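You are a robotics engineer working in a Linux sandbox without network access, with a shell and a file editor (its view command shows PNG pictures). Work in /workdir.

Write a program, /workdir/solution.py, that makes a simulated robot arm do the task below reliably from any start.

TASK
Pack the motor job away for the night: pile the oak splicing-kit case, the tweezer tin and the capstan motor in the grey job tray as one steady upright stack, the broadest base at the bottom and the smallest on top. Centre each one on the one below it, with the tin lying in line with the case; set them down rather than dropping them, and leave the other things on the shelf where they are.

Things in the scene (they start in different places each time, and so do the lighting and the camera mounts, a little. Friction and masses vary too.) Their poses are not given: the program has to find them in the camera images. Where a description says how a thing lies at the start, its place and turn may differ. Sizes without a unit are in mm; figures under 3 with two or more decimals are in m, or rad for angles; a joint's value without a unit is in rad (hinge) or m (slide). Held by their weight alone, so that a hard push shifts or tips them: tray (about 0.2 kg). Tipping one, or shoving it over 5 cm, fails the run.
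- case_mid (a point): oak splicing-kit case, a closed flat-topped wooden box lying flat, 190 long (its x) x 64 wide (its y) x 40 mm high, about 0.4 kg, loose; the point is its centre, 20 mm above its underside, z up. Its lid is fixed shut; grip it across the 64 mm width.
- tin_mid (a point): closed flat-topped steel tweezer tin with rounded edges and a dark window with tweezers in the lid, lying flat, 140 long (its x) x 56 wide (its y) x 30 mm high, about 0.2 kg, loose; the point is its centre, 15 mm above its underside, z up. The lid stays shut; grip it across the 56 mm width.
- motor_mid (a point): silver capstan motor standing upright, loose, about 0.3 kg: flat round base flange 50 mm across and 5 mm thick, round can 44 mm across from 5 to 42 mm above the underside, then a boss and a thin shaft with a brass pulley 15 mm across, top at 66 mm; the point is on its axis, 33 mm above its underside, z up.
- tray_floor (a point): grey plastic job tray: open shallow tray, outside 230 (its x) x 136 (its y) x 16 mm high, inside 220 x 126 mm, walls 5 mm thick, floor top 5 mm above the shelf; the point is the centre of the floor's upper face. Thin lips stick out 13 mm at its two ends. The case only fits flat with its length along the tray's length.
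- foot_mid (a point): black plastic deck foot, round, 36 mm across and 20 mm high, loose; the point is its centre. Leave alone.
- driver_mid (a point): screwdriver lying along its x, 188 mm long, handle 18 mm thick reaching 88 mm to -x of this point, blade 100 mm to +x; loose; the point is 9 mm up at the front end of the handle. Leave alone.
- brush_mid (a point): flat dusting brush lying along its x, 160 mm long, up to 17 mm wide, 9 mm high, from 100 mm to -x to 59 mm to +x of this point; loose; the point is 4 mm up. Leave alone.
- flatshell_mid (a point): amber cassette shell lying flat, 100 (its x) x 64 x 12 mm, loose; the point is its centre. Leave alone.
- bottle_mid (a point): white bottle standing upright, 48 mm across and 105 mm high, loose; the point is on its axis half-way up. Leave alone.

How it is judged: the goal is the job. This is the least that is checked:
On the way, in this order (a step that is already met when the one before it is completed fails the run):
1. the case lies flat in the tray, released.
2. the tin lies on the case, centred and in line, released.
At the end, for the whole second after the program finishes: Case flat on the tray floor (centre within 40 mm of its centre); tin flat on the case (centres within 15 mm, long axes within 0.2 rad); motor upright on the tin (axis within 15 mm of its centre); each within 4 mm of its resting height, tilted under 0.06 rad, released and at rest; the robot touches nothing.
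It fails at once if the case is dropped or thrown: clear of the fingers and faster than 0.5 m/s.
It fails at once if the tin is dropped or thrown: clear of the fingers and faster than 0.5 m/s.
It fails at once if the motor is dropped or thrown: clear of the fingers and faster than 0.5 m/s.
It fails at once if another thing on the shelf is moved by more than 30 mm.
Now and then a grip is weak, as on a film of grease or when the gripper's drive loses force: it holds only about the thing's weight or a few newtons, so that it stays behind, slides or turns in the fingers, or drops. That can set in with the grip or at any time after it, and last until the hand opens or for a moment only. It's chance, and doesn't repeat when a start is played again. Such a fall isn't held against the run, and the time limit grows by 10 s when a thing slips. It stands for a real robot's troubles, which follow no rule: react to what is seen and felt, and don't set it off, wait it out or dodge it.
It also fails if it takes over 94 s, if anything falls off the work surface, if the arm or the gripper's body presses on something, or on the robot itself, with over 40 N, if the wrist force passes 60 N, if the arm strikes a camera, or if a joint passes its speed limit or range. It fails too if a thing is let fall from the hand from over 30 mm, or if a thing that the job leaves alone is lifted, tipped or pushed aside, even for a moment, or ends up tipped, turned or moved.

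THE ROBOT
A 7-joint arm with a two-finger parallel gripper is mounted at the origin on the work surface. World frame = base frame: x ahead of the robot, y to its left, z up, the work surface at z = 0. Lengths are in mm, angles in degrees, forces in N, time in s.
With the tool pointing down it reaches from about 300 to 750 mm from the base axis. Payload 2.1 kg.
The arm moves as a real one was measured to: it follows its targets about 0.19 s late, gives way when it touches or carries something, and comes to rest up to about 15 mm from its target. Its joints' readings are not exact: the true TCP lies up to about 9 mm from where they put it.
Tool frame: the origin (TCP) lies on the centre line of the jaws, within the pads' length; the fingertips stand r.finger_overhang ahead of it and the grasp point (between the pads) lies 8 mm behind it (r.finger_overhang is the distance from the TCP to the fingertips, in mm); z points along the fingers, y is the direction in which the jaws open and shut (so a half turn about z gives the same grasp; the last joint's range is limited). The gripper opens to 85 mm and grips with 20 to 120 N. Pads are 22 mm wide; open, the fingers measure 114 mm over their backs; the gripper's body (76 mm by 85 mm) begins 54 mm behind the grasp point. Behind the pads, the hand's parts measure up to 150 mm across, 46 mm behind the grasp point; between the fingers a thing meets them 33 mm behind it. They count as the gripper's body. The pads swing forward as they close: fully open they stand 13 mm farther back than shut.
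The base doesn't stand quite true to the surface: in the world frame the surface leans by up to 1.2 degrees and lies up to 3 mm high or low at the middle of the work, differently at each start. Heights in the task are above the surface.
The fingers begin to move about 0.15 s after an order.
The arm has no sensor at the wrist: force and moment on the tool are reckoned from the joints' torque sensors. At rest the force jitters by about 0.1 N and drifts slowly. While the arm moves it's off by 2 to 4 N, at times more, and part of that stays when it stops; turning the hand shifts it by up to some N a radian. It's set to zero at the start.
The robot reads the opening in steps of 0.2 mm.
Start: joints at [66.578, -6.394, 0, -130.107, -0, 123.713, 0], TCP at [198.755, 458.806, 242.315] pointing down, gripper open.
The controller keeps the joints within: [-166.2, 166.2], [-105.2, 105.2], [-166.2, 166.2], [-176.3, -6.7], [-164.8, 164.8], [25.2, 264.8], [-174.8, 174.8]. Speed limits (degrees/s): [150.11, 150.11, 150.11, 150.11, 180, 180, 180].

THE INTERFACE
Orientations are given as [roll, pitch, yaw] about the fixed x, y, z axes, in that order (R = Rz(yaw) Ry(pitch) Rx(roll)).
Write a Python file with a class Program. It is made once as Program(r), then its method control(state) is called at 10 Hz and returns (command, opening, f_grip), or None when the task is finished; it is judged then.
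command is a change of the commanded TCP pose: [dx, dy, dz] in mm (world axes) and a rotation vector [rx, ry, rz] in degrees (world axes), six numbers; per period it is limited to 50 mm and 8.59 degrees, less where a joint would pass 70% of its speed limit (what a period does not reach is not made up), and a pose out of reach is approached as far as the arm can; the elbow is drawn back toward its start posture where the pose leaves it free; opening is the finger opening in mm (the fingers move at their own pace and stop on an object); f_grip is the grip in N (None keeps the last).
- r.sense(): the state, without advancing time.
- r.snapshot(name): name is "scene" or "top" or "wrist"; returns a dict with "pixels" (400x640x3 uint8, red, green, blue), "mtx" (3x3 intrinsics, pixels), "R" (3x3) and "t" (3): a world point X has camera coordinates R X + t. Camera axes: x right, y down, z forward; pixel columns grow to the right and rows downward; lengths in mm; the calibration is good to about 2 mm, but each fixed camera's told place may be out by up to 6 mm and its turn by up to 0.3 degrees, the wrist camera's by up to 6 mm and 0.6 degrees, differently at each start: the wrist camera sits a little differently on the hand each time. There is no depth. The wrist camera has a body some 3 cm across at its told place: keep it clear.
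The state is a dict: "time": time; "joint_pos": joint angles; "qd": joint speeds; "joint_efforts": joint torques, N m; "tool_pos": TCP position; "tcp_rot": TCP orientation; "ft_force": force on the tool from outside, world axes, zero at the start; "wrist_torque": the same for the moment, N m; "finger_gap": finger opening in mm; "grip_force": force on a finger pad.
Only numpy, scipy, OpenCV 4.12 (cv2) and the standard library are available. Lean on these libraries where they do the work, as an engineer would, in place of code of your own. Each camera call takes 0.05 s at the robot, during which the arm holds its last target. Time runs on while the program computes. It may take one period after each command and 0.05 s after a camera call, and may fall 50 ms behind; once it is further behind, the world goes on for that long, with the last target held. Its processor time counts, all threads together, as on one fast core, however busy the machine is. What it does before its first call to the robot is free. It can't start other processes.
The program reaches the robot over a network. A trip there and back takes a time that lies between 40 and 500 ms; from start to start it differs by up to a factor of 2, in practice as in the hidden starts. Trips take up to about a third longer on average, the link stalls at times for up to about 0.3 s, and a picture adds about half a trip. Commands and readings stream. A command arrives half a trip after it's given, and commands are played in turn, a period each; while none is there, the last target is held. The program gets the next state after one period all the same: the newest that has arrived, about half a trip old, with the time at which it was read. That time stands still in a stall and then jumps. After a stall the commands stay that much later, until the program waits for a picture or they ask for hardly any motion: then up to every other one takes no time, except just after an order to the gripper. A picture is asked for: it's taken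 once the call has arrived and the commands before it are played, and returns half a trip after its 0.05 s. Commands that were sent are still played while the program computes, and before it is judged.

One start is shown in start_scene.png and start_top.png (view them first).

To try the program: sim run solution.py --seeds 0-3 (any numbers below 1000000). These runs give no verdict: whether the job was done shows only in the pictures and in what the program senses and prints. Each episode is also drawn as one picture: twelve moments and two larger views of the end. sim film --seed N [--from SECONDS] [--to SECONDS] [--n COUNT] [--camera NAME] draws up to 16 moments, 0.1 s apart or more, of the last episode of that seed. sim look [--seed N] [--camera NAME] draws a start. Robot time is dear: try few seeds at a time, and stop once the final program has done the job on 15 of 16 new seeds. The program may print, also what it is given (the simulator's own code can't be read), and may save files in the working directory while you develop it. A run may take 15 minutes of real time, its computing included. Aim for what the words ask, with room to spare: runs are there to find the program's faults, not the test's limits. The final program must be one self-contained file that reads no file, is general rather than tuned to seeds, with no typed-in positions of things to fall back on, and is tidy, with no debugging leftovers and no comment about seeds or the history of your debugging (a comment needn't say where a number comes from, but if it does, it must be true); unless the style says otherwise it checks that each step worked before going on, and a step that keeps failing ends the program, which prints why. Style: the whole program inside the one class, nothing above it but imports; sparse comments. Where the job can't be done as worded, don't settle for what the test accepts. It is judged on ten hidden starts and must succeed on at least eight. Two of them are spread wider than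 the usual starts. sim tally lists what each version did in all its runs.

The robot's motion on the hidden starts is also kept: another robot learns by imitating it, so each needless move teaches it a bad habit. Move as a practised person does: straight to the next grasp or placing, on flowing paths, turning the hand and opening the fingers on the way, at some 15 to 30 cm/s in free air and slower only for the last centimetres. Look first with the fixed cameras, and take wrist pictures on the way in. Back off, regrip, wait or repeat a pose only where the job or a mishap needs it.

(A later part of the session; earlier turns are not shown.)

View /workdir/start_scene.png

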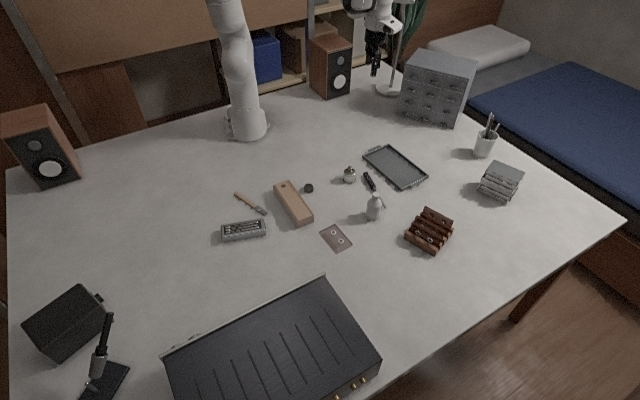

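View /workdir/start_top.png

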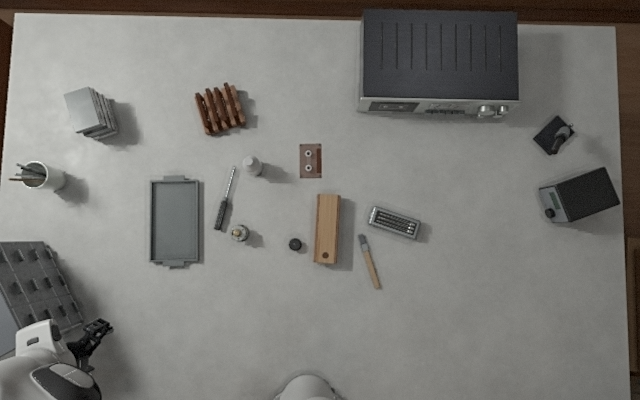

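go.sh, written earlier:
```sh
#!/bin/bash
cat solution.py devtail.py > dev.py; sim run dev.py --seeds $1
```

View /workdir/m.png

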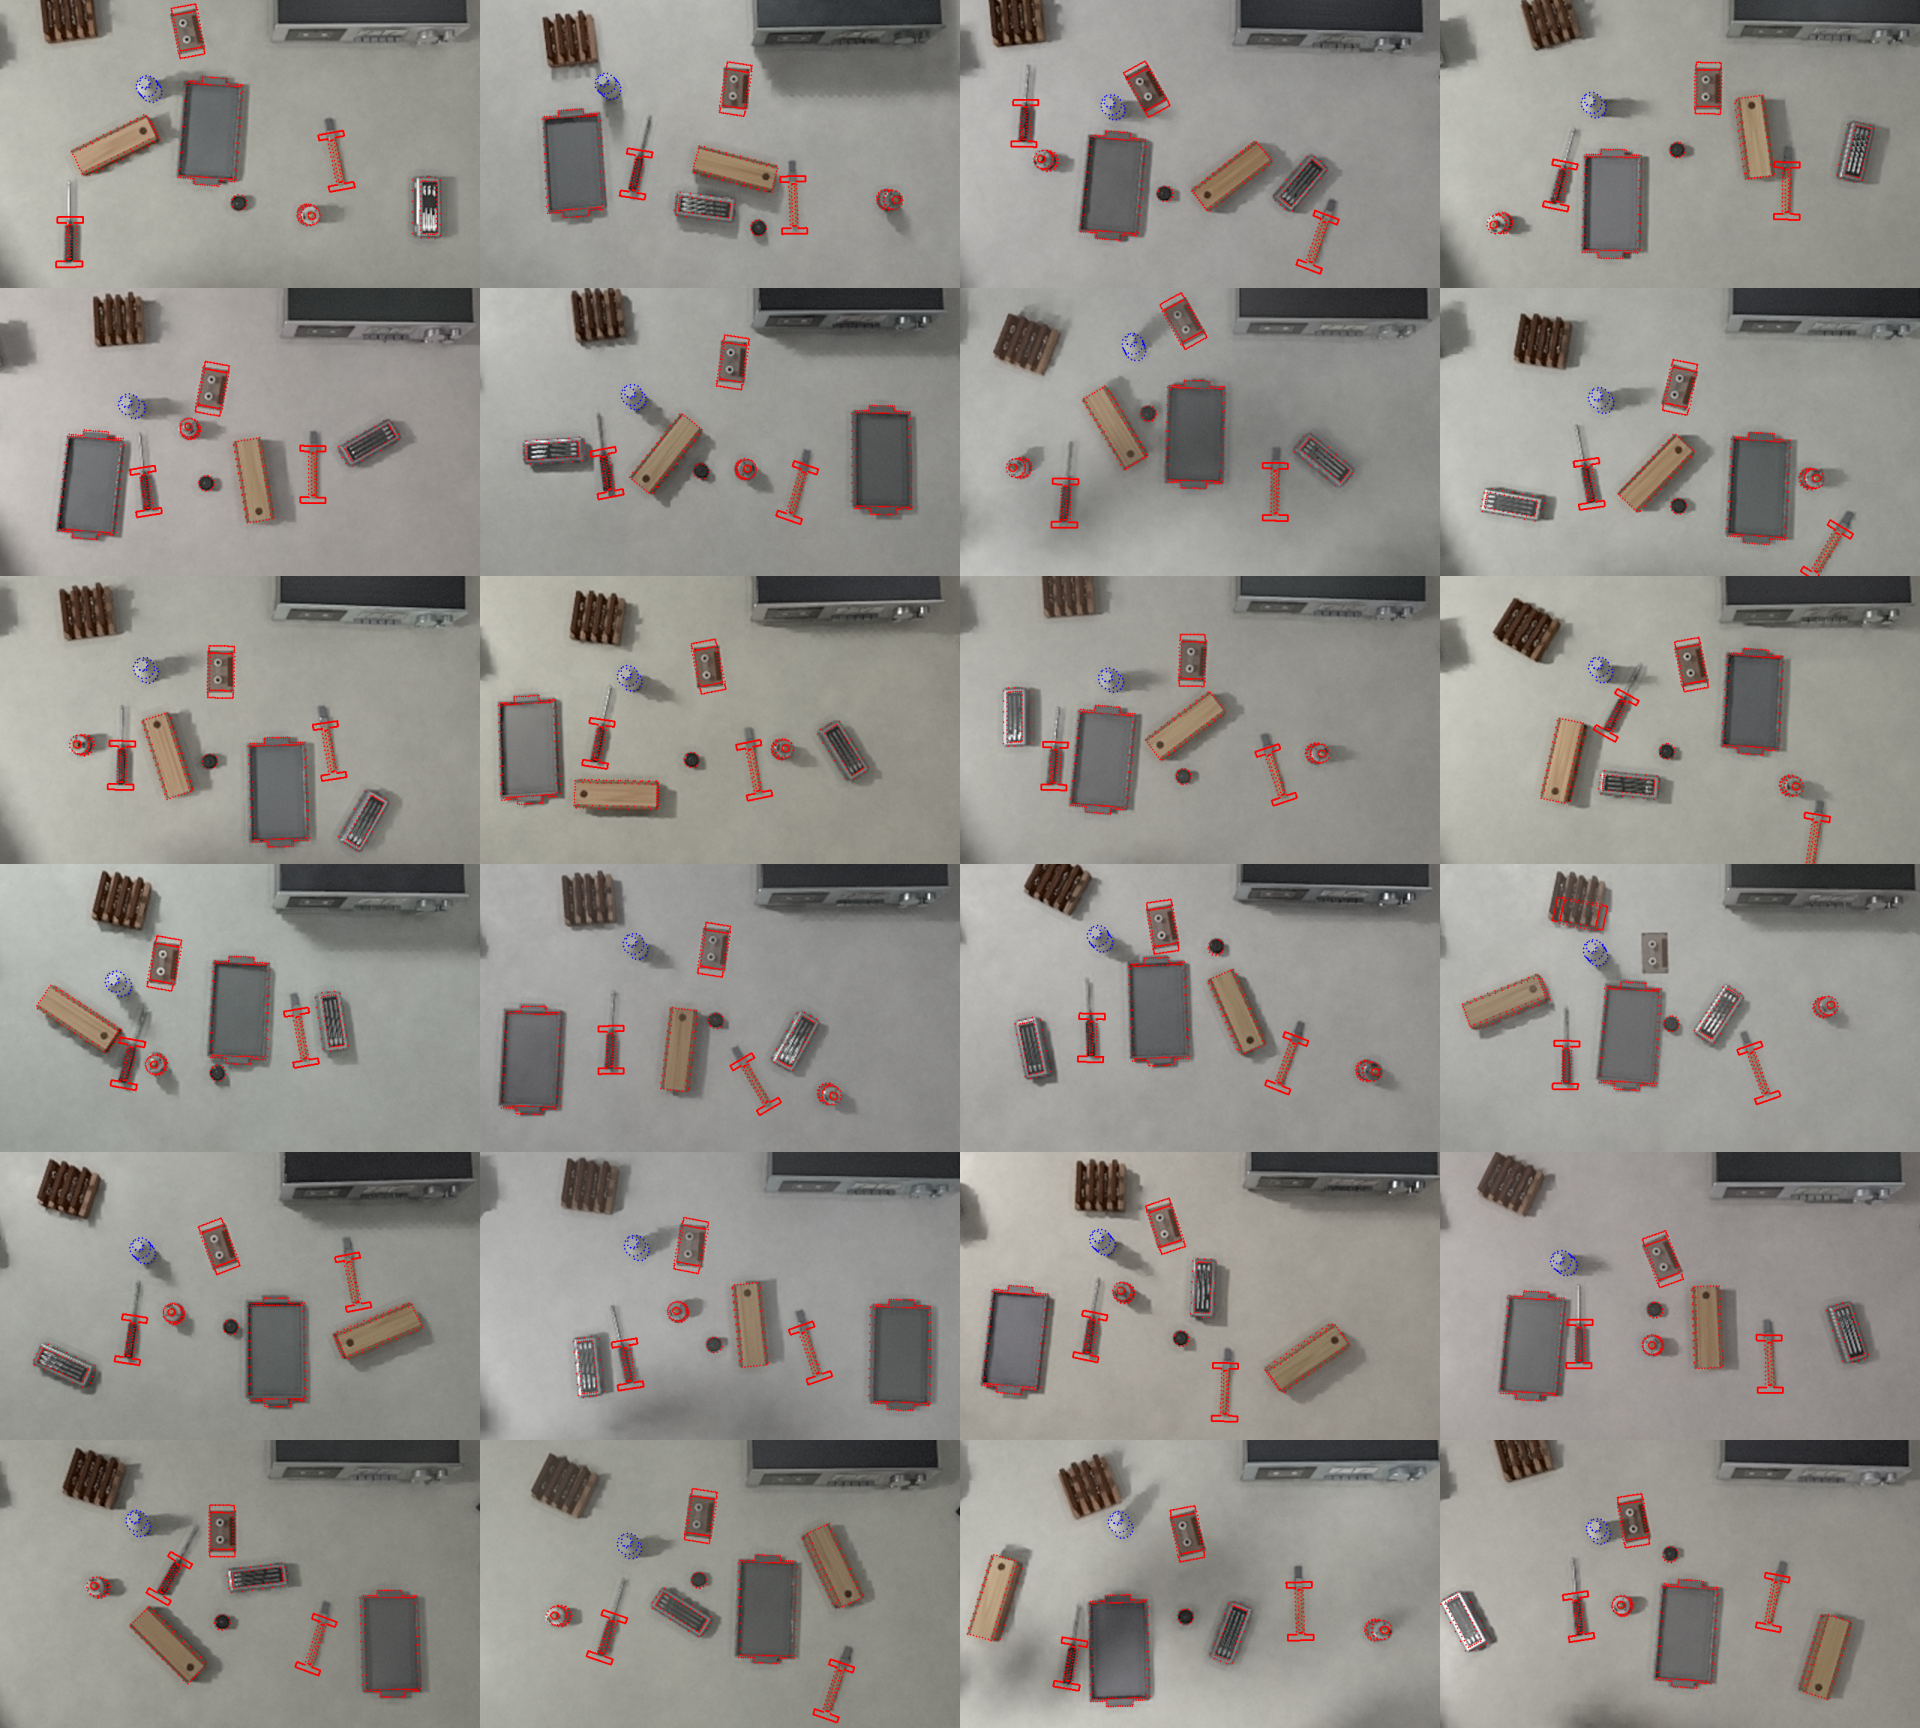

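```bash
cd /workdir && cat solution.py && cat go.sh devtail.py
```

```text
from itertools import dropwhile

import cv2
import numpy as np
from numpy.lib.stride_tricks import sliding_window_view
from scipy import ndimage, signal
from scipy.spatial.transform import Rotation


class Program:
    """Stacks the case, the tin and the motor in the tray.

    A pose is [x, y, z, yaw, pitch, roll] or the same as a 4x4 frame. A thing's frame lies at the
    middle of its underside; the hand's is the tool frame turned over, so that its z points up.
    """

    STACK = ("tray", "case", "tin", "motor")
    # length, width, height; of the driver and the brush only the handles
    SIZE = {"case": (190, 64, 40), "tray": (230, 136, 16), "tin": (140, 56, 30), "shell": (100, 64, 12),
            "brush": (110, 17, 9), "driver": (88, 18, 18), "motor": (50, 50, 66), "foot": (36, 36, 20),
            "bottle": (48, 48, 105)}
    # round things as stacked cylinders: radius, bottom, top
    DRUMS = {"motor": ((25, 0, 5), (22, 5, 36), (21.5, 36, 41.5), (7.5, 55, 63)), "foot": ((18, 0, 20),),
             "bottle": ((24, 0, 70), (11, 90, 105))}
    # width between the pads, height of the fingertips above the underside
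    GRASP = {"case": (64, 18), "tin": (56, 13), "motor": (44, 24)}
    # quality of an edge fit at which a thing counts as seen, and as seen beyond doubt
    SEEN = {"tray": 0.24, "case": 0.22, "tin": 0.28, "motor": 0.19}
    SURE = {"case": 0.36, "tin": 0.38, "motor": 0.24}
    TRAY_FLOOR = 5
    DARK_INSIDE, PALE_INSIDE, WARM_INSIDE = -1, 1, 2  # kinds of edge; 0 is any contrast
    GRIP_FORCE, FIRM = 60, 25
    TRIES = 4
    CRUISE, TURN, CREEP = 25, 6, 2.5  # mm or degrees per period
    CELL, MAP_X, MAP_Y, MAP_Z = 3.5, 900, 660, 20

    class Mishap(Exception):
        """A step went wrong."""

    def __init__(self, r):
        cv2.setNumThreads(1)
        self.r = r
        self.rng = np.random.default_rng(0)
        self.banks = {name: {yaw: self.kernels(name, yaw) for yaw in ([0] if name in self.DRUMS else range(-90, 90, 10))}
                      for name in self.SIZE}
        self.map_y, self.map_x = np.meshgrid(np.arange(self.MAP_Y, -self.MAP_Y, -self.CELL),
                                             np.arange(self.MAP_X, 150, -self.CELL))
        self.state, self.fresh = r.sense(), True
        self.goal = self.measured(self.state["tcp_rot"][2])
        self.sent, self.recent = self.goal, [self.goal] * 5
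        self.queue = np.zeros((0, 6))
        self.bias, self.trim, self.trimming = np.zeros(6), np.zeros(6), np.ones(6)
        self.opening = 85
        self.told, self.mount = None, np.eye(4)
        self.things, self.seen_from_afar = {}, set(self.SIZE)
        self.held, self.in_hand = None, None
        self.steps = self.job()

    def control(self, state):
        self.fresh, self.state = state["time"] > self.state["time"], state
        try:
            next(self.steps)
        except StopIteration:
            return None
        except self.Mishap as why:
            print("Stopped:", why)
            return None
        return self.command(), self.opening, self.GRIP_FORCE

    # ---- the job

    def job(self):
        self.survey()
        mishaps = dict.fromkeys(self.STACK, 0)
        todo = self.unstacked()
        grasp = self.approach(todo)
        while todo:
            name, base = todo[0]
            try:
                yield from self.pick(name, *grasp)
                yield from self.place(name, base)
                todo = todo[1:]
                grasp = self.approach(todo)
                yield from self.confirm(name, base)
            except self.Mishap as why:
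                print(f"The {name}: {why}.")
                mishaps[name] += 1
                if mishaps[name] == self.TRIES:
                    raise self.Mishap(f"the {name} could not be stacked in {self.TRIES} tries")
                yield from self.recover(name, base)
                todo = self.unstacked()
                grasp = self.approach(todo)
        yield from self.run_until(0)
        print("Stack complete.")

    def unstacked(self):
        """Each thing and its base, from the lowest that is not in its place."""
        return list(dropwhile(lambda pair: self.stacked(*pair), zip(self.STACK[1:], self.STACK)))

    def stacked(self, name, base):
        x, y, z, yaw, *tilt = self.pose(np.linalg.inv(self.things[base]) @ self.things[name])
        skew = 0 if name in self.DRUMS else (yaw + 90) % 180 - 90
        slack = (14, 22) if base == "tray" else (9, 8)
        return np.all(np.abs([x, y, z - self.seat(base), skew, *tilt]) < [*slack, 11, 6, 3, 3])

    def approach(self, todo):
        """Set off for the next thing, if there is one; returns the grasp."""
        if todo:
            name, base = todo[0]
            if any(self.rests_on(other, name) for other in self.STACK[self.STACK.index(name) + 1:]):
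                raise self.Mishap(f"the {name} is out of place with something on top of it")
            hand, opening, yaw = self.choose_grasp(name, base)
            target = self.pose(self.things[name] @ hand, yaw)
            self.travel(self.offset(target, -8, self.SIZE[name][2] - hand[2, 3] + 100))
            return hand, opening

    def pick(self, name, hand, opening):
        width = self.GRASP[name][0]
        self.opening = opening
        yield from self.run_until(5)
        self.stroke([0, 0, -60, 0, 0, 0], 11)
        yield from self.run_until(6)
        if not self.sight(self.look("wrist"), name, (28, 28, 14, 7)):
            raise self.Mishap("it is not where it was expected")
        target = self.pose(self.things[name] @ hand, self.planned()[3])
        self.stroke((target - self.planned()) * [1, 1, 0, 1, 1, 1], 4)
        self.stroke(target - self.planned(), 12)
        while self.goal[2] > self.things[name][2, 3] + self.SIZE[name][2] + 10:
            yield
        for _ in range(15):  # hold the descent only while a finger would land on the thing
            if abs(self.apply(np.linalg.inv(self.frame(target)), self.measured()[:3])[1]) < (opening - width) / 2 - 1:
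                break
            self.queue = np.pad(self.queue, ((1, 0), (0, 0)))
            yield
        unloaded = self.state["ft_force"][2]
        while len(self.queue):
            yield
            if self.state["ft_force"][2] - unloaded > 8:
                raise self.Mishap("the fingers met something on the way down")
        self.opening = width - 14
        yield from self.wait_for(lambda: self.state["grip_force"] > self.FIRM or self.state["finger_gap"] < width - 6, 12)
        if not width - 3.5 < self.state["finger_gap"] < width + 6:
            raise self.Mishap("the fingers did not close squarely on it")
        if self.state["grip_force"] < self.FIRM:
            raise self.Mishap("the grip is weak")
        in_hand = self.pose(np.linalg.inv(self.frame(self.measured())) @ self.things[name])
        self.held, self.in_hand = name, self.frame(in_hand * [1, 0, 1, 0, 1, 0])

    def place(self, name, base):
        yaw = self.choose_set_down(name, base, self.planned()[3], self.in_hand)[1]
        target = self.set_down(name, base, yaw, self.in_hand)
        lead_in = self.offset(target, 0, 56)
        if base == "tray":  # coming in on a slant lets the camera see a corner of the tray past the case
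            side = self.apply(np.linalg.inv(self.frame(target)), self.planned()[:3])[1]
            lead_in[:2] = self.apply(self.frame(target), [-36, np.copysign(24, side), 0])[:2]
        self.travel(lead_in)
        yield from self.run_until(3 if base == "tray" else 5)
        self.stroke(self.offset(target, 0, 32) - self.planned(), 8)
        yield from self.run_until(6 if base == "tray" else 4)
        pic = self.look("wrist")
        self.check_in_hand(pic)
        if base == "tray":
            self.sight_tray(pic)
        if not (yield from self.lower(name, base, yaw)):
            print(f"The {name}: it touched down too early.")
            self.stroke([0, 0, 20, 0, 0, 0], 4)
            yield from self.run_until(0)
            self.trimming[:] = 1
            self.check_in_hand(self.look("wrist"))
            yield from self.lower(name, base, yaw)
        yield from self.release(name, base)

    def lower(self, name, base, yaw):
        """Bring the load down until it rests; false if that happens well above its base."""
        doubt = 14 if base == "tray" else 7
        target = self.set_down(name, base, yaw, self.in_hand)
        change = target - self.planned()
        periods = max(4, self.periods(np.abs(change[3:]).max() * self.CRUISE / self.TURN))
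        self.stroke(change * [1, 1, 0, 1, 1, 1], periods)
        self.stroke([0, 0, change[2] + doubt, 0, 0, 0], periods + 4)
        creep = np.r_[0.3, 0.7, np.ones(int((doubt + 35) / self.CREEP))] * self.CREEP
        self.queue_up(np.outer(creep, [0, 0, -1, 0, 0, 0]), len(self.queue) - 3)
        forces, heights = [self.state["ft_force"][2]], [self.measured()[2]]
        while len(self.queue):
            yield
            self.check_grip()
            if len(self.queue) <= len(creep):
                self.trimming[2] = 0
            if self.fresh:
                forces.append(self.state["ft_force"][2])
                heights.append(self.measured()[2])
                stalled = heights[-2] - heights[-1] < 1.3 and heights[-1] - self.goal[2] > 8
                if stalled and forces[-1] - min(forces[-10:]) > 3.5:
                    self.queue, self.trimming[:] = self.queue[:0], 0
                    self.trim[:2] *= 0.6  # at rest the arm would creep on toward the full trim
                    self.stroke([0, 0, heights[-1] - 5 - self.goal[2], 0, 0, 0], 1)
                    return heights[-1] < target[2] + doubt + 5
        raise self.Mishap("it found nothing to rest on")

    def release(self, name, base):
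        length, _, height = self.SIZE[name]
        width = self.GRASP[name][0]
        rest = self.pose(self.frame(self.measured()) @ self.in_hand)
        self.things[name] = self.frame(rest[:4])
        if base == "tray":
            self.things[base][2, 3] = rest[2] - self.seat(base)
        self.held, self.opening = None, min(85, width + 20)
        yield from self.wait_for(lambda: self.state["finger_gap"] > width + 4, 15)
        rise = rest[2] + height + max(50, length / 2) - self.planned()[2]
        self.stroke(self.offset(self.planned(), -12, rise) - self.planned(), 10)
        yield from self.run_until(6)
        self.trimming[:] = 1
        yield from self.run_until(4)

    def confirm(self, name, base):
        """Look back at the thing just set down while the hand leaves."""
        yield from self.run_until(len(self.queue) - 4)
        if not self.sight(self.look("wrist"), name, (16, 14, 6, 5, 3)):
            raise self.Mishap("it is not where it was set down")
        if not self.stacked(name, base):
            raise self.Mishap(f"it does not sit squarely on the {base}")

    def check_grip(self):
        if self.held and self.state["finger_gap"] < self.GRASP[self.held][0] - 6:
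            carried = self.pose(self.frame(self.measured()) @ self.in_hand)
            if np.hypot(*(carried[:2] - self.things[self.held][:2, 3])) > 15:
                self.things[self.held] = self.frame([*carried[:2], self.ground(carried[:2], self.held), carried[3]])
            raise self.Mishap("it slipped out of the fingers")

    def check_in_hand(self, pic):
        """Follow the load if it has slid or turned between the pads."""
        name, hand = self.held, pic["hand"]
        frame, quality = self.refine(pic, name, hand @ self.in_hand, (6 * (name != "case"), 1.5, 8, 1, 5))
        if quality < self.SURE[name]:
            starts = [hand @ self.frame([0, 0, 0, 0, pitch]) @ self.frame([0, 0, -5]) @ self.in_hand for pitch in range(-48, 49, 16)]
            rough = max((self.refine(pic, name, start, (10, 0, 14, 0, 10), 1) for start in starts), key=lambda fit: fit[1])
            turned = self.refine(pic, name, rough[0], (4, 1.5, 4, 1, 4))
            if turned[1] > max(quality + 0.04, self.SURE[name]):
                frame, quality = turned
        seen, known = self.pose(np.linalg.inv(hand) @ frame) * [1, 0, 1, 0, 1, 0], self.pose(self.in_hand)
        if name == "case":  # its ends are out of view
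            seen[0] = known[0] - known[2] * np.radians(known[4] - seen[4])
        if abs(seen[4] - known[4]) < 4:
            seen[4] = known[4]
        if quality > self.SEEN[name]:
            self.in_hand = self.frame(seen)

    def recover(self, name, base):
        """Let go and find the thing again: from above where it should be, or else with the top camera."""
        self.queue = np.outer([0.6, 0.25], self.queue[:1].sum(0))
        width = self.GRASP[name][0]
        self.held, self.opening = None, min(85, max(width + 22, self.state["finger_gap"] + 12))
        self.trimming[:] = 1
        yield from self.wait_for(lambda: self.state["finger_gap"] > self.opening - 10, 10)
        if (yield from self.inspect(name, base)):
            return
        bearing = np.degrees(np.arctan2(self.things[name][1, 3], self.things[name][0, 3]))
        aside = self.offset([0, 0, 230, np.clip(bearing + np.copysign(50, bearing), -72, 72), 0, 0], 370, 0)
        aside[3] = np.clip(self.planned()[3], aside[3] - 90, aside[3] + 90)
        self.travel(aside)
        yield from self.run_until(0)
        self.find_again(name)
        if not (yield from self.inspect(name, base)):
            raise self.Mishap(f"the {name} is lost, or no longer the right way up")

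    def inspect(self, name, base):
        """Search for a thing from above its supposed place, where it may lie turned or askew."""
        x, y, z, yaw = self.pose(self.things[name])[:4]
        now = self.planned()[3]
        views = [self.offset([x, y, z, yaw + 180 * k, 0, 0], -8, self.SIZE[name][2] + 100) for k in (-1, 0, 1)]
        self.travel(min(views, key=lambda view: self.turn_cost(view, now)))
        yield from self.run_until(0)
        yield
        pic = self.look("wrist")
        starts = [self.frame([x + dx, y + dy, self.ground((x + dx, y + dy), name), yaw + turn])
                  for dx, dy in ((0, 0), (30, 30), (30, -30), (-30, 30), (-30, -30))
                  for turn in ([0] if name in self.DRUMS else [-16, 0, 16])]
        frame, _ = max((self.refine(pic, name, start, (22, 22, 12, 9), 1) for start in starts), key=lambda fit: fit[1])
        level, quality = self.refine(pic, name, frame, (5, 5, 8, 3))
        askew, askew_quality = self.refine(pic, name, frame, (8, 8, 14, 3, 12, 12), 3)
        if max(quality, askew_quality) < self.SURE[name]:
            return False
        self.things[name] = askew if askew_quality > quality + 0.04 else level
        self.seen_from_afar.discard(name)
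        if np.hypot(*(self.things[name] - self.things[base])[:2, 3]) < 100:
            self.hide_thing(pic, name, self.things[name])
            self.sight(pic, base, (20, 20, 5, 8))
        return True

    # ---- planning

    def seat(self, base):
        return self.TRAY_FLOOR if base == "tray" else self.SIZE[base][2]
< truncated lines 294-638 >
...its that tell the things apart."""
        def ramp(value, zero, one):
            return np.clip((value - zero) / (one - zero), 0, 1)

        plane = [[0, -self.CELL, self.MAP_X], [-self.CELL, 0, self.MAP_Y], [0, 0, self.MAP_Z], [0, 0, 1]]
        size = self.map_x.shape[::-1]
        rgb = cv2.warpPerspective(pic["rgb"], pic["mtx"] @ pic["view"][:3] @ plane, size,
                                  flags=cv2.WARP_INVERSE_MAP | cv2.INTER_CUBIC, borderMode=cv2.BORDER_REPLICATE)
        rgb /= np.median(rgb[40:-40:3, 60:-60:3], (0, 1))
        grey = rgb.mean(2)
        shelf = cv2.medianBlur(np.clip(grey[::3, ::3] * 128, 1, 255).astype(np.uint8), 35)
        light = grey / cv2.resize(cv2.GaussianBlur(shelf / np.float32(128), (0, 0), 2), size)
        warm = (rgb[..., 0] - rgb[..., 2]) / (grey + 0.15)
        yellow = (rgb[..., 1] - rgb[..., 2]) / (grey + 0.15)
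        plain = ramp(warm, 0.2, 0.08)
        gx, gy = (cv2.Sobel(light, cv2.CV_32F, *order, scale=1 / 8) for order in ((1, 0), (0, 1)))
        power = gx * gx + gy * gy + 0.012 ** 2
        reach = np.hypot(self.map_x, self.map_y)
        return {"free": np.float32((reach > 250) & (reach < 860) & (abs(self.map_x - 515) < 315) & (abs(self.map_y) < 590)),
                "oak": ramp(warm, 0.1, 0.22) * ramp(light, 0.5, 0.7),
                "amber": ramp(warm, 0.03, 0.12) * ramp(light, 0.95, 0.8),
                "grey": ramp(light, 0.95, 0.7) * plain,
                "black": ramp(light, 0.7, 0.4) * plain,
                "pale": ramp(light, 0.6, 0.85) * plain,
                "busy": ramp(np.abs(light - cv2.medianBlur(light, 5)), 0.02, 0.12) * plain,
                "brass": ramp(yellow, 0.02, 0.1),
                "edge": (gx * gx + gy * gy) / power,
                "cos2": (gx * gx - gy * gy) / power, "sin2": 2 * gx * gy / power}

    def kernels(self, name, yaw):
        length, width, _ = self.SIZE[name]
        n = int((np.hypot(length, width) / 2 + 14) / self.CELL)
        y, x = np.meshgrid(*[-self.CELL * np.arange(-n, n + 1, dtype=np.float32)] * 2)
        c, s = np.cos(np.radians(yaw)), np.sin(np.radians(yaw))
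        if name in self.DRUMS:
            outside = np.hypot(x, y) - width / 2
        else:
            outside = np.maximum(abs(c * x + s * y) - length / 2, abs(c * y - s * x) - width / 2)

        def band(inner, outer):
            inside = np.float32((outside >= inner) & (outside < outer))
            return inside / inside.sum()

        if name == "tray":
            return {"grey": band(-99, 0) - band(2, 12), "busy": band(-6, 2) - 2 * band(-99, -12)}
        if name == "motor":
            return {"brass": band(-99, -15) - 2 * band(-8, 8), "busy": band(-99, 0) - band(6, 14)}
        if name == "bottle":
            rim, angle = band(-2, 4), 2 * np.arctan2(x, y)
            return {"cos2": rim * np.cos(angle), "sin2": rim * np.sin(angle), "pale": band(-99, -4) / 2,
                    "edge": band(-99, -4) / 2}
        cue = {"case": "oak", "brush": "oak", "tin": "busy", "shell": "amber", "driver": "black", "foot": "black"}[name]
        return {cue: band(-99, 0) - band(2, 12)}

    def match(self, cues, name, area, count):
        """The likeliest places of a thing in the maps, each as score, x, y, yaw."""
        bank = self.banks[name]
        stacks = {cue: np.array([kernel[cue] for kernel in bank.values()]) for cue in bank[0]}
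        any_turn = sum(signal.fftconvolve(cues[cue], stack.mean(0), "same") for cue, stack in stacks.items())
        any_turn[~area] = -9
        peaks = np.argwhere((any_turn == cv2.dilate(any_turn, np.ones((9, 9)))) & area)
        slack, found = 0 if name in self.DRUMS else 9, []
        for i, j in peaks[np.argsort(-any_turn[tuple(peaks.T)])[:count]]:
            scores = 0
            for cue, stack in stacks.items():
                crop = cv2.getRectSubPix(cues[cue], (stack.shape[1] + 2 * slack,) * 2, (float(j), float(i)))
                scores = scores + np.tensordot(sliding_window_view(crop, stack.shape[1:]), stack, ((2, 3), (1, 2)))
            di, dj, turn = np.unravel_index(scores.argmax(), scores.shape)
            found.append((scores.max(), self.MAP_X - self.CELL * (i + di - slack),
                          self.MAP_Y - self.CELL * (j + dj - slack), list(bank)[turn]))
        return found

    @staticmethod
    def polyline(corners, step, kind=0):
        """Points along straight edges, each with the edge's direction and kind."""
        parts = []
        for a, b in zip(np.array(corners[:-1], float), np.array(corners[1:], float)):
            length = np.linalg.norm(b - a)
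            n = max(2, round(length / step))
            parts.append(np.c_[a + np.outer(np.arange(n) + 0.5, b - a) / n, np.tile([*(b - a) / length, kind], (n, 1))])
        return np.vstack(parts)

    def outline(self, name, eye):
        """The edges of a thing that show from a point given in its own frame."""
        if name in self.DRUMS:
            return self.drum_outline(name, eye)
        length, width, height = self.SIZE[name]

        def sides(inset, end_points):
            half = length / 2 - inset, width / 2 - inset
            corners = np.array([(1, 1), (-1, 1), (-1, -1), (1, -1), (1, 1)]) * half
            for a, b in zip(corners, corners[1:]):
                is_long = a[1] == b[1]
                step = np.linalg.norm(b - a) / (22 if is_long else end_points)
                yield a, b, step, is_long, (eye[:2] - (a + b) / 2) @ (a + b) > 0

        def edge(a, b, z, step, kind=0):
            parts.append(self.polyline([(*a, z), (*b, z)], step, kind))

        parts = []
        if name == "case":  # a pale lid between two lower rails
            for a, b, step, is_long, faces_eye in sides(0, 18):
                edge(a, b, 0 if faces_eye else height - 2 * is_long, step, self.WARM_INSIDE)
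                if faces_eye:
                    edge(a, b, height - 2 * is_long, step)
            for a, b, step, is_long, _ in sides(6.3, 1):
                if is_long:
                    edge(a, b, height, step, self.PALE_INSIDE)
        elif name == "tin":  # a rounded body and the window in its lid
            for a, b, step, _, faces_eye in sides(1, 14):
                edge(a, b, 2 if faces_eye else height - 2, 2 * step)
            for a, b, step, _, _ in sides(10, 14):
                edge(a, b, height, step, self.DARK_INSIDE)
        else:  # the outside of the tray's wall with its lips, and the inside
            for a, b, step, is_long, faces_eye in sides(0, 50):
                if is_long:
                    edge(a, b, 0 if faces_eye else height, step, self.DARK_INSIDE)
                else:
                    root, out = (b - a) * (width - 60) / 2 / width, (np.copysign(13, a[0]), 0)
                    path = np.array([a, a + root, a + root + out, b - root + out, b - root, b])
                    parts.append(self.polyline(np.c_[path, [height] * 6], step, self.DARK_INSIDE))
            for a, b, step, _, _ in sides(5, 50):
                edge(a, b, height, step)
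        return np.vstack(parts)

    def drum_outline(self, name, eye):
        drums, facing, reach, parts = self.DRUMS[name], np.arctan2(eye[1], eye[0]), np.hypot(*eye[:2]), []
        for radius, bottom, top in drums:
            pulley = name == "motor" and radius < 10
            a = facing + np.linspace(-np.pi, np.pi, 44 if pulley else int(radius * 1.4), endpoint=False)
            near = np.cos(a - facing) > 0.1
            for z, b in ((top, a[~near] if pulley else a), (bottom, a[near])):
                parts.append(np.c_[radius * np.cos(b), radius * np.sin(b), np.full_like(b, z), -np.sin(b), np.cos(b),
                                   np.zeros_like(b), np.full_like(b, self.WARM_INSIDE * pulley)])
            if reach > 0.25 * eye[2] and top - bottom > 15:
                for b in facing + np.arccos(radius / reach) * np.array([-1, 1]):
                    x, y = radius * np.cos(b), radius * np.sin(b)
                    parts.append(self.polyline([(x, y, bottom), (x, y, top)], 6))
        edges = np.vstack(parts)
        for radius, bottom, top in drums:
            points, z = edges[:, None, :3], np.linspace(bottom + 0.1, top, 6)[:, None]
            through = points + (eye - points) * (z - points[..., 2:]) / (eye[2] - points[..., 2:])
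            edges = edges[((points[..., 2] >= z.T) | (np.linalg.norm(through[..., :2], axis=2) > radius - 0.5)).all(1)]
        return edges

    def refine(self, pic, name, frame, spread, passes=2):
        spread = np.array([*spread, 0, 0, 0, 0][:6], float)
        if name == "motor":
            frame = self.centre_on_pulley(pic, frame, max(spread[:3]) * 1.3)
            spread[:4] = np.minimum(spread[:4], (3 + spread[2] / 3, 3 + spread[2] / 6, np.inf, 0))
        return self.fit(pic, self.outline(name, self.apply(np.linalg.inv(frame), pic["eye"])), frame, spread, passes)

    def centre_on_pulley(self, pic, frame, reach):
        """Shift the motor to put its pulley on the nearby spot of brass; its rings alone are too alike."""
        radius, bottom, top = self.DRUMS["motor"][-1]
        pulley = self.apply(frame, [0, 0, (bottom + top) / 2])
        scale = pic["mtx"][0, 0] / self.apply(pic["view"], pulley)[2]
        uv, n = self.project(pic, pulley), int(np.clip(reach * scale, 2, 100))
        rim = int(2 * radius * abs(scale)) + 1
        yellow = cv2.getRectSubPix(pic["yellow"], (2 * (n + rim) + 1,) * 2, tuple(uv))
        spot = cv2.blur(yellow, (rim // 2 | 1,) * 2) - cv2.blur(yellow, (2 * rim + 1,) * 2)
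        uv += np.array(cv2.minMaxLoc(spot[rim:-rim, rim:-rim])[3]) - n
        ray = pic["view"][:3, :3].T @ np.linalg.solve(pic["mtx"], [*uv, 1])
        moved = frame.copy()
        moved[:3, 3] += pic["eye"] + ray * (pulley[2] - pic["eye"][2]) / ray[2] - pulley
        return moved

    def fit(self, pic, edges, frame, spread, passes=2):
        """Move a model within the spread of its pose until its edges lie on the picture's: frame, quality."""
        shift, reach = np.zeros(6), spread
        crowd = 400 if np.count_nonzero(spread) > 2 else 100

        def pixels(change, points=edges[:, :3]):
            return self.project(pic, self.apply(frame @ self.frame(change), points))

        for _ in range(passes):
            uv = pixels(shift)
            along = pixels(shift, edges[:, :3] + edges[:, 3:6]) - uv
            along /= np.linalg.norm(along, axis=1, keepdims=True)
            across = along[:, ::-1] * (1, -1)
            gain = np.array([((pixels(shift + unit) - uv) * across).sum(1) for unit in np.eye(6)])
            span = int(np.clip(np.linalg.norm(gain.T * reach, axis=1).max(), 4, 90)) + 2
            grid = np.float32(uv[:, None] + across[:, None] * np.arange(-span, span + 0.1, 0.5)[:, None])
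            strips = sum(cv2.remap(pic["tones"], grid + np.float32(k * along[:, None]), None, cv2.INTER_LINEAR,
                                   borderMode=cv2.BORDER_REPLICATE) for k in range(-2, 3)) / 5
            slope = 2 * ndimage.gaussian_filter1d(strips, 1.4, axis=1, order=1)
            kind = edges[:, 6:]
            strength = np.where(kind == self.WARM_INSIDE, np.maximum(0, 2 * slope[..., 1]),
                                np.hypot(slope[..., 0], 2 * slope[..., 1]) * (slope[..., 0] * kind >= 0))
            proof = strength / (strength + 0.04)
            proof -= 0.7 * ndimage.gaussian_filter1d(proof, 10, axis=1)
            shown = cv2.remap(pic["hidden"], grid, None, cv2.INTER_NEAREST, borderValue=1) == 0
            proof *= shown
            in_view = max(shown[:, 2 * span].sum(), 20)
            rows = np.arange(len(proof))
            swarm = self.rng.uniform(-1, 1, (3 * crowd, 6)) * reach
            for blur in np.geomspace(max(span / 7, 1), 0.3, 7):
                table = ndimage.gaussian_filter1d(proof, 2 * blur, axis=1)
                score = table[rows, np.clip(2 * (swarm @ gain + span) + 0.5, 0, 4 * span).astype(int)].sum(1) / in_view
                cost = 0.03 / (1 + blur) * (((shift + swarm) / (spread + 1e-9)) ** 2).sum(1)
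                order = np.argsort(cost - score)[:crowd // 10]
                elite, quality = swarm[order], score[order[0]]
                jitter = np.minimum(reach / 3, 0.6 * blur / (np.sqrt((gain ** 2).mean(1)) + 1e-9))
                a, b, c = elite[self.rng.integers(len(elite), size=(3, crowd))]
                swarm = np.vstack([elite, a + 0.4 * (b - c) + self.rng.normal(size=(crowd, 6)) * jitter])
            shift, reach = shift + elite[0], reach / 5
        return frame @ self.frame(shift), quality
#!/bin/bash
cat solution.py devtail.py > dev.py; sim run dev.py --seeds $1

import pickle, glob, time
np.set_printoptions(precision=1,suppress=True,linewidth=170)
Base=Program
class Program(Base):
    def __init__(s,r):
        s.log=[];s.fits=[];s.shots=[]
        class R:
            finger_overhang=r.finger_overhang
            def sense(_): return r.sense()
            def snapshot(_,n):
                p=r.snapshot(n); s.shots.append((n,p,s.state)); return p
        Base.__init__(s,R())
    def look(s,c):
        p=Base.look(s,c); p['i']=len(s.shots)-1; p['cam']=c; return p
    def refine(s,pic,name,frame,spread,passes=2):
        F,q=Base.refine(s,pic,name,frame,spread,passes)
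        if pic['cam']=='wrist':
            s.fits.append(dict(i=pic['i'],name=name,frame=frame,spread=spread,F=F,q=q,view=pic['view'],hidden=np.packbits(pic['hidden']),hand=pic.get('hand'),held=s.held,t=s.state['time']))
        return F,q
    def sight(s,pic,name,*a):
        F=s.things[name]; ok=Base.sight(s,pic,name,*a)
        print('%.1f see %s q%.2f'%(s.state['time'],name,s.fits[-1]['q']),s.pose(s.things[name])[:4],'d',s.pose(np.linalg.inv(F)@s.things[name])); return ok
    def check_in_hand(s,pic):
        F=s.in_hand; n=len(s.fits); r=Base.check_in_hand(s,pic); f=s.fits[-1]; q0=s.fits[n]['q']; s.fits[n:]=[f]
        print('%.1f inhand q%.2f %.2f'%(s.state['time'],q0,f['q']),s.pose(F),s.pose(np.linalg.inv(pic['hand'])@f['F'])); return r
    def confirm(s,n,b):
        try: yield from Base.confirm(s,n,b)
        finally: print('   STACKED',n,s.pose(np.linalg.inv(s.things[b])@s.things[n])[:4])
    def inspect(s,n,b):
        k=len(s.fits); ok=yield from Base.inspect(s,n,b); f=[a for a in s.fits[k:] if a['name']==n]
        print('%.1f inspect'%s.state['time'],ok,'%.2f %.2f'%(f[-2]['q'],f[-1]['q']),s.pose(s.things[n])); s.fits[k:]=f[-2:]; return ok
    def control(s,st):
        t=time.process_time(); c=Base.control(s,st)
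        s.log.append(dict(st=st,goal=s.goal.copy(),trim=s.trim.copy(),meas=s.measured(),op=s.opening,cpu=time.process_time()-t,held=s.held))
        if s.held and st['grip_force']<45: print('   weak %.1f'%st['time'],st['grip_force'],st['finger_gap'])
        if c is None:
            n='data/run%03d.pkl'%len(glob.glob('data/run*')); print(n)
            pickle.dump(dict(log=s.log,fits=s.fits,shots=s.shots,things=s.things,mount=s.mount),open(n,'wb'))
        return c
```

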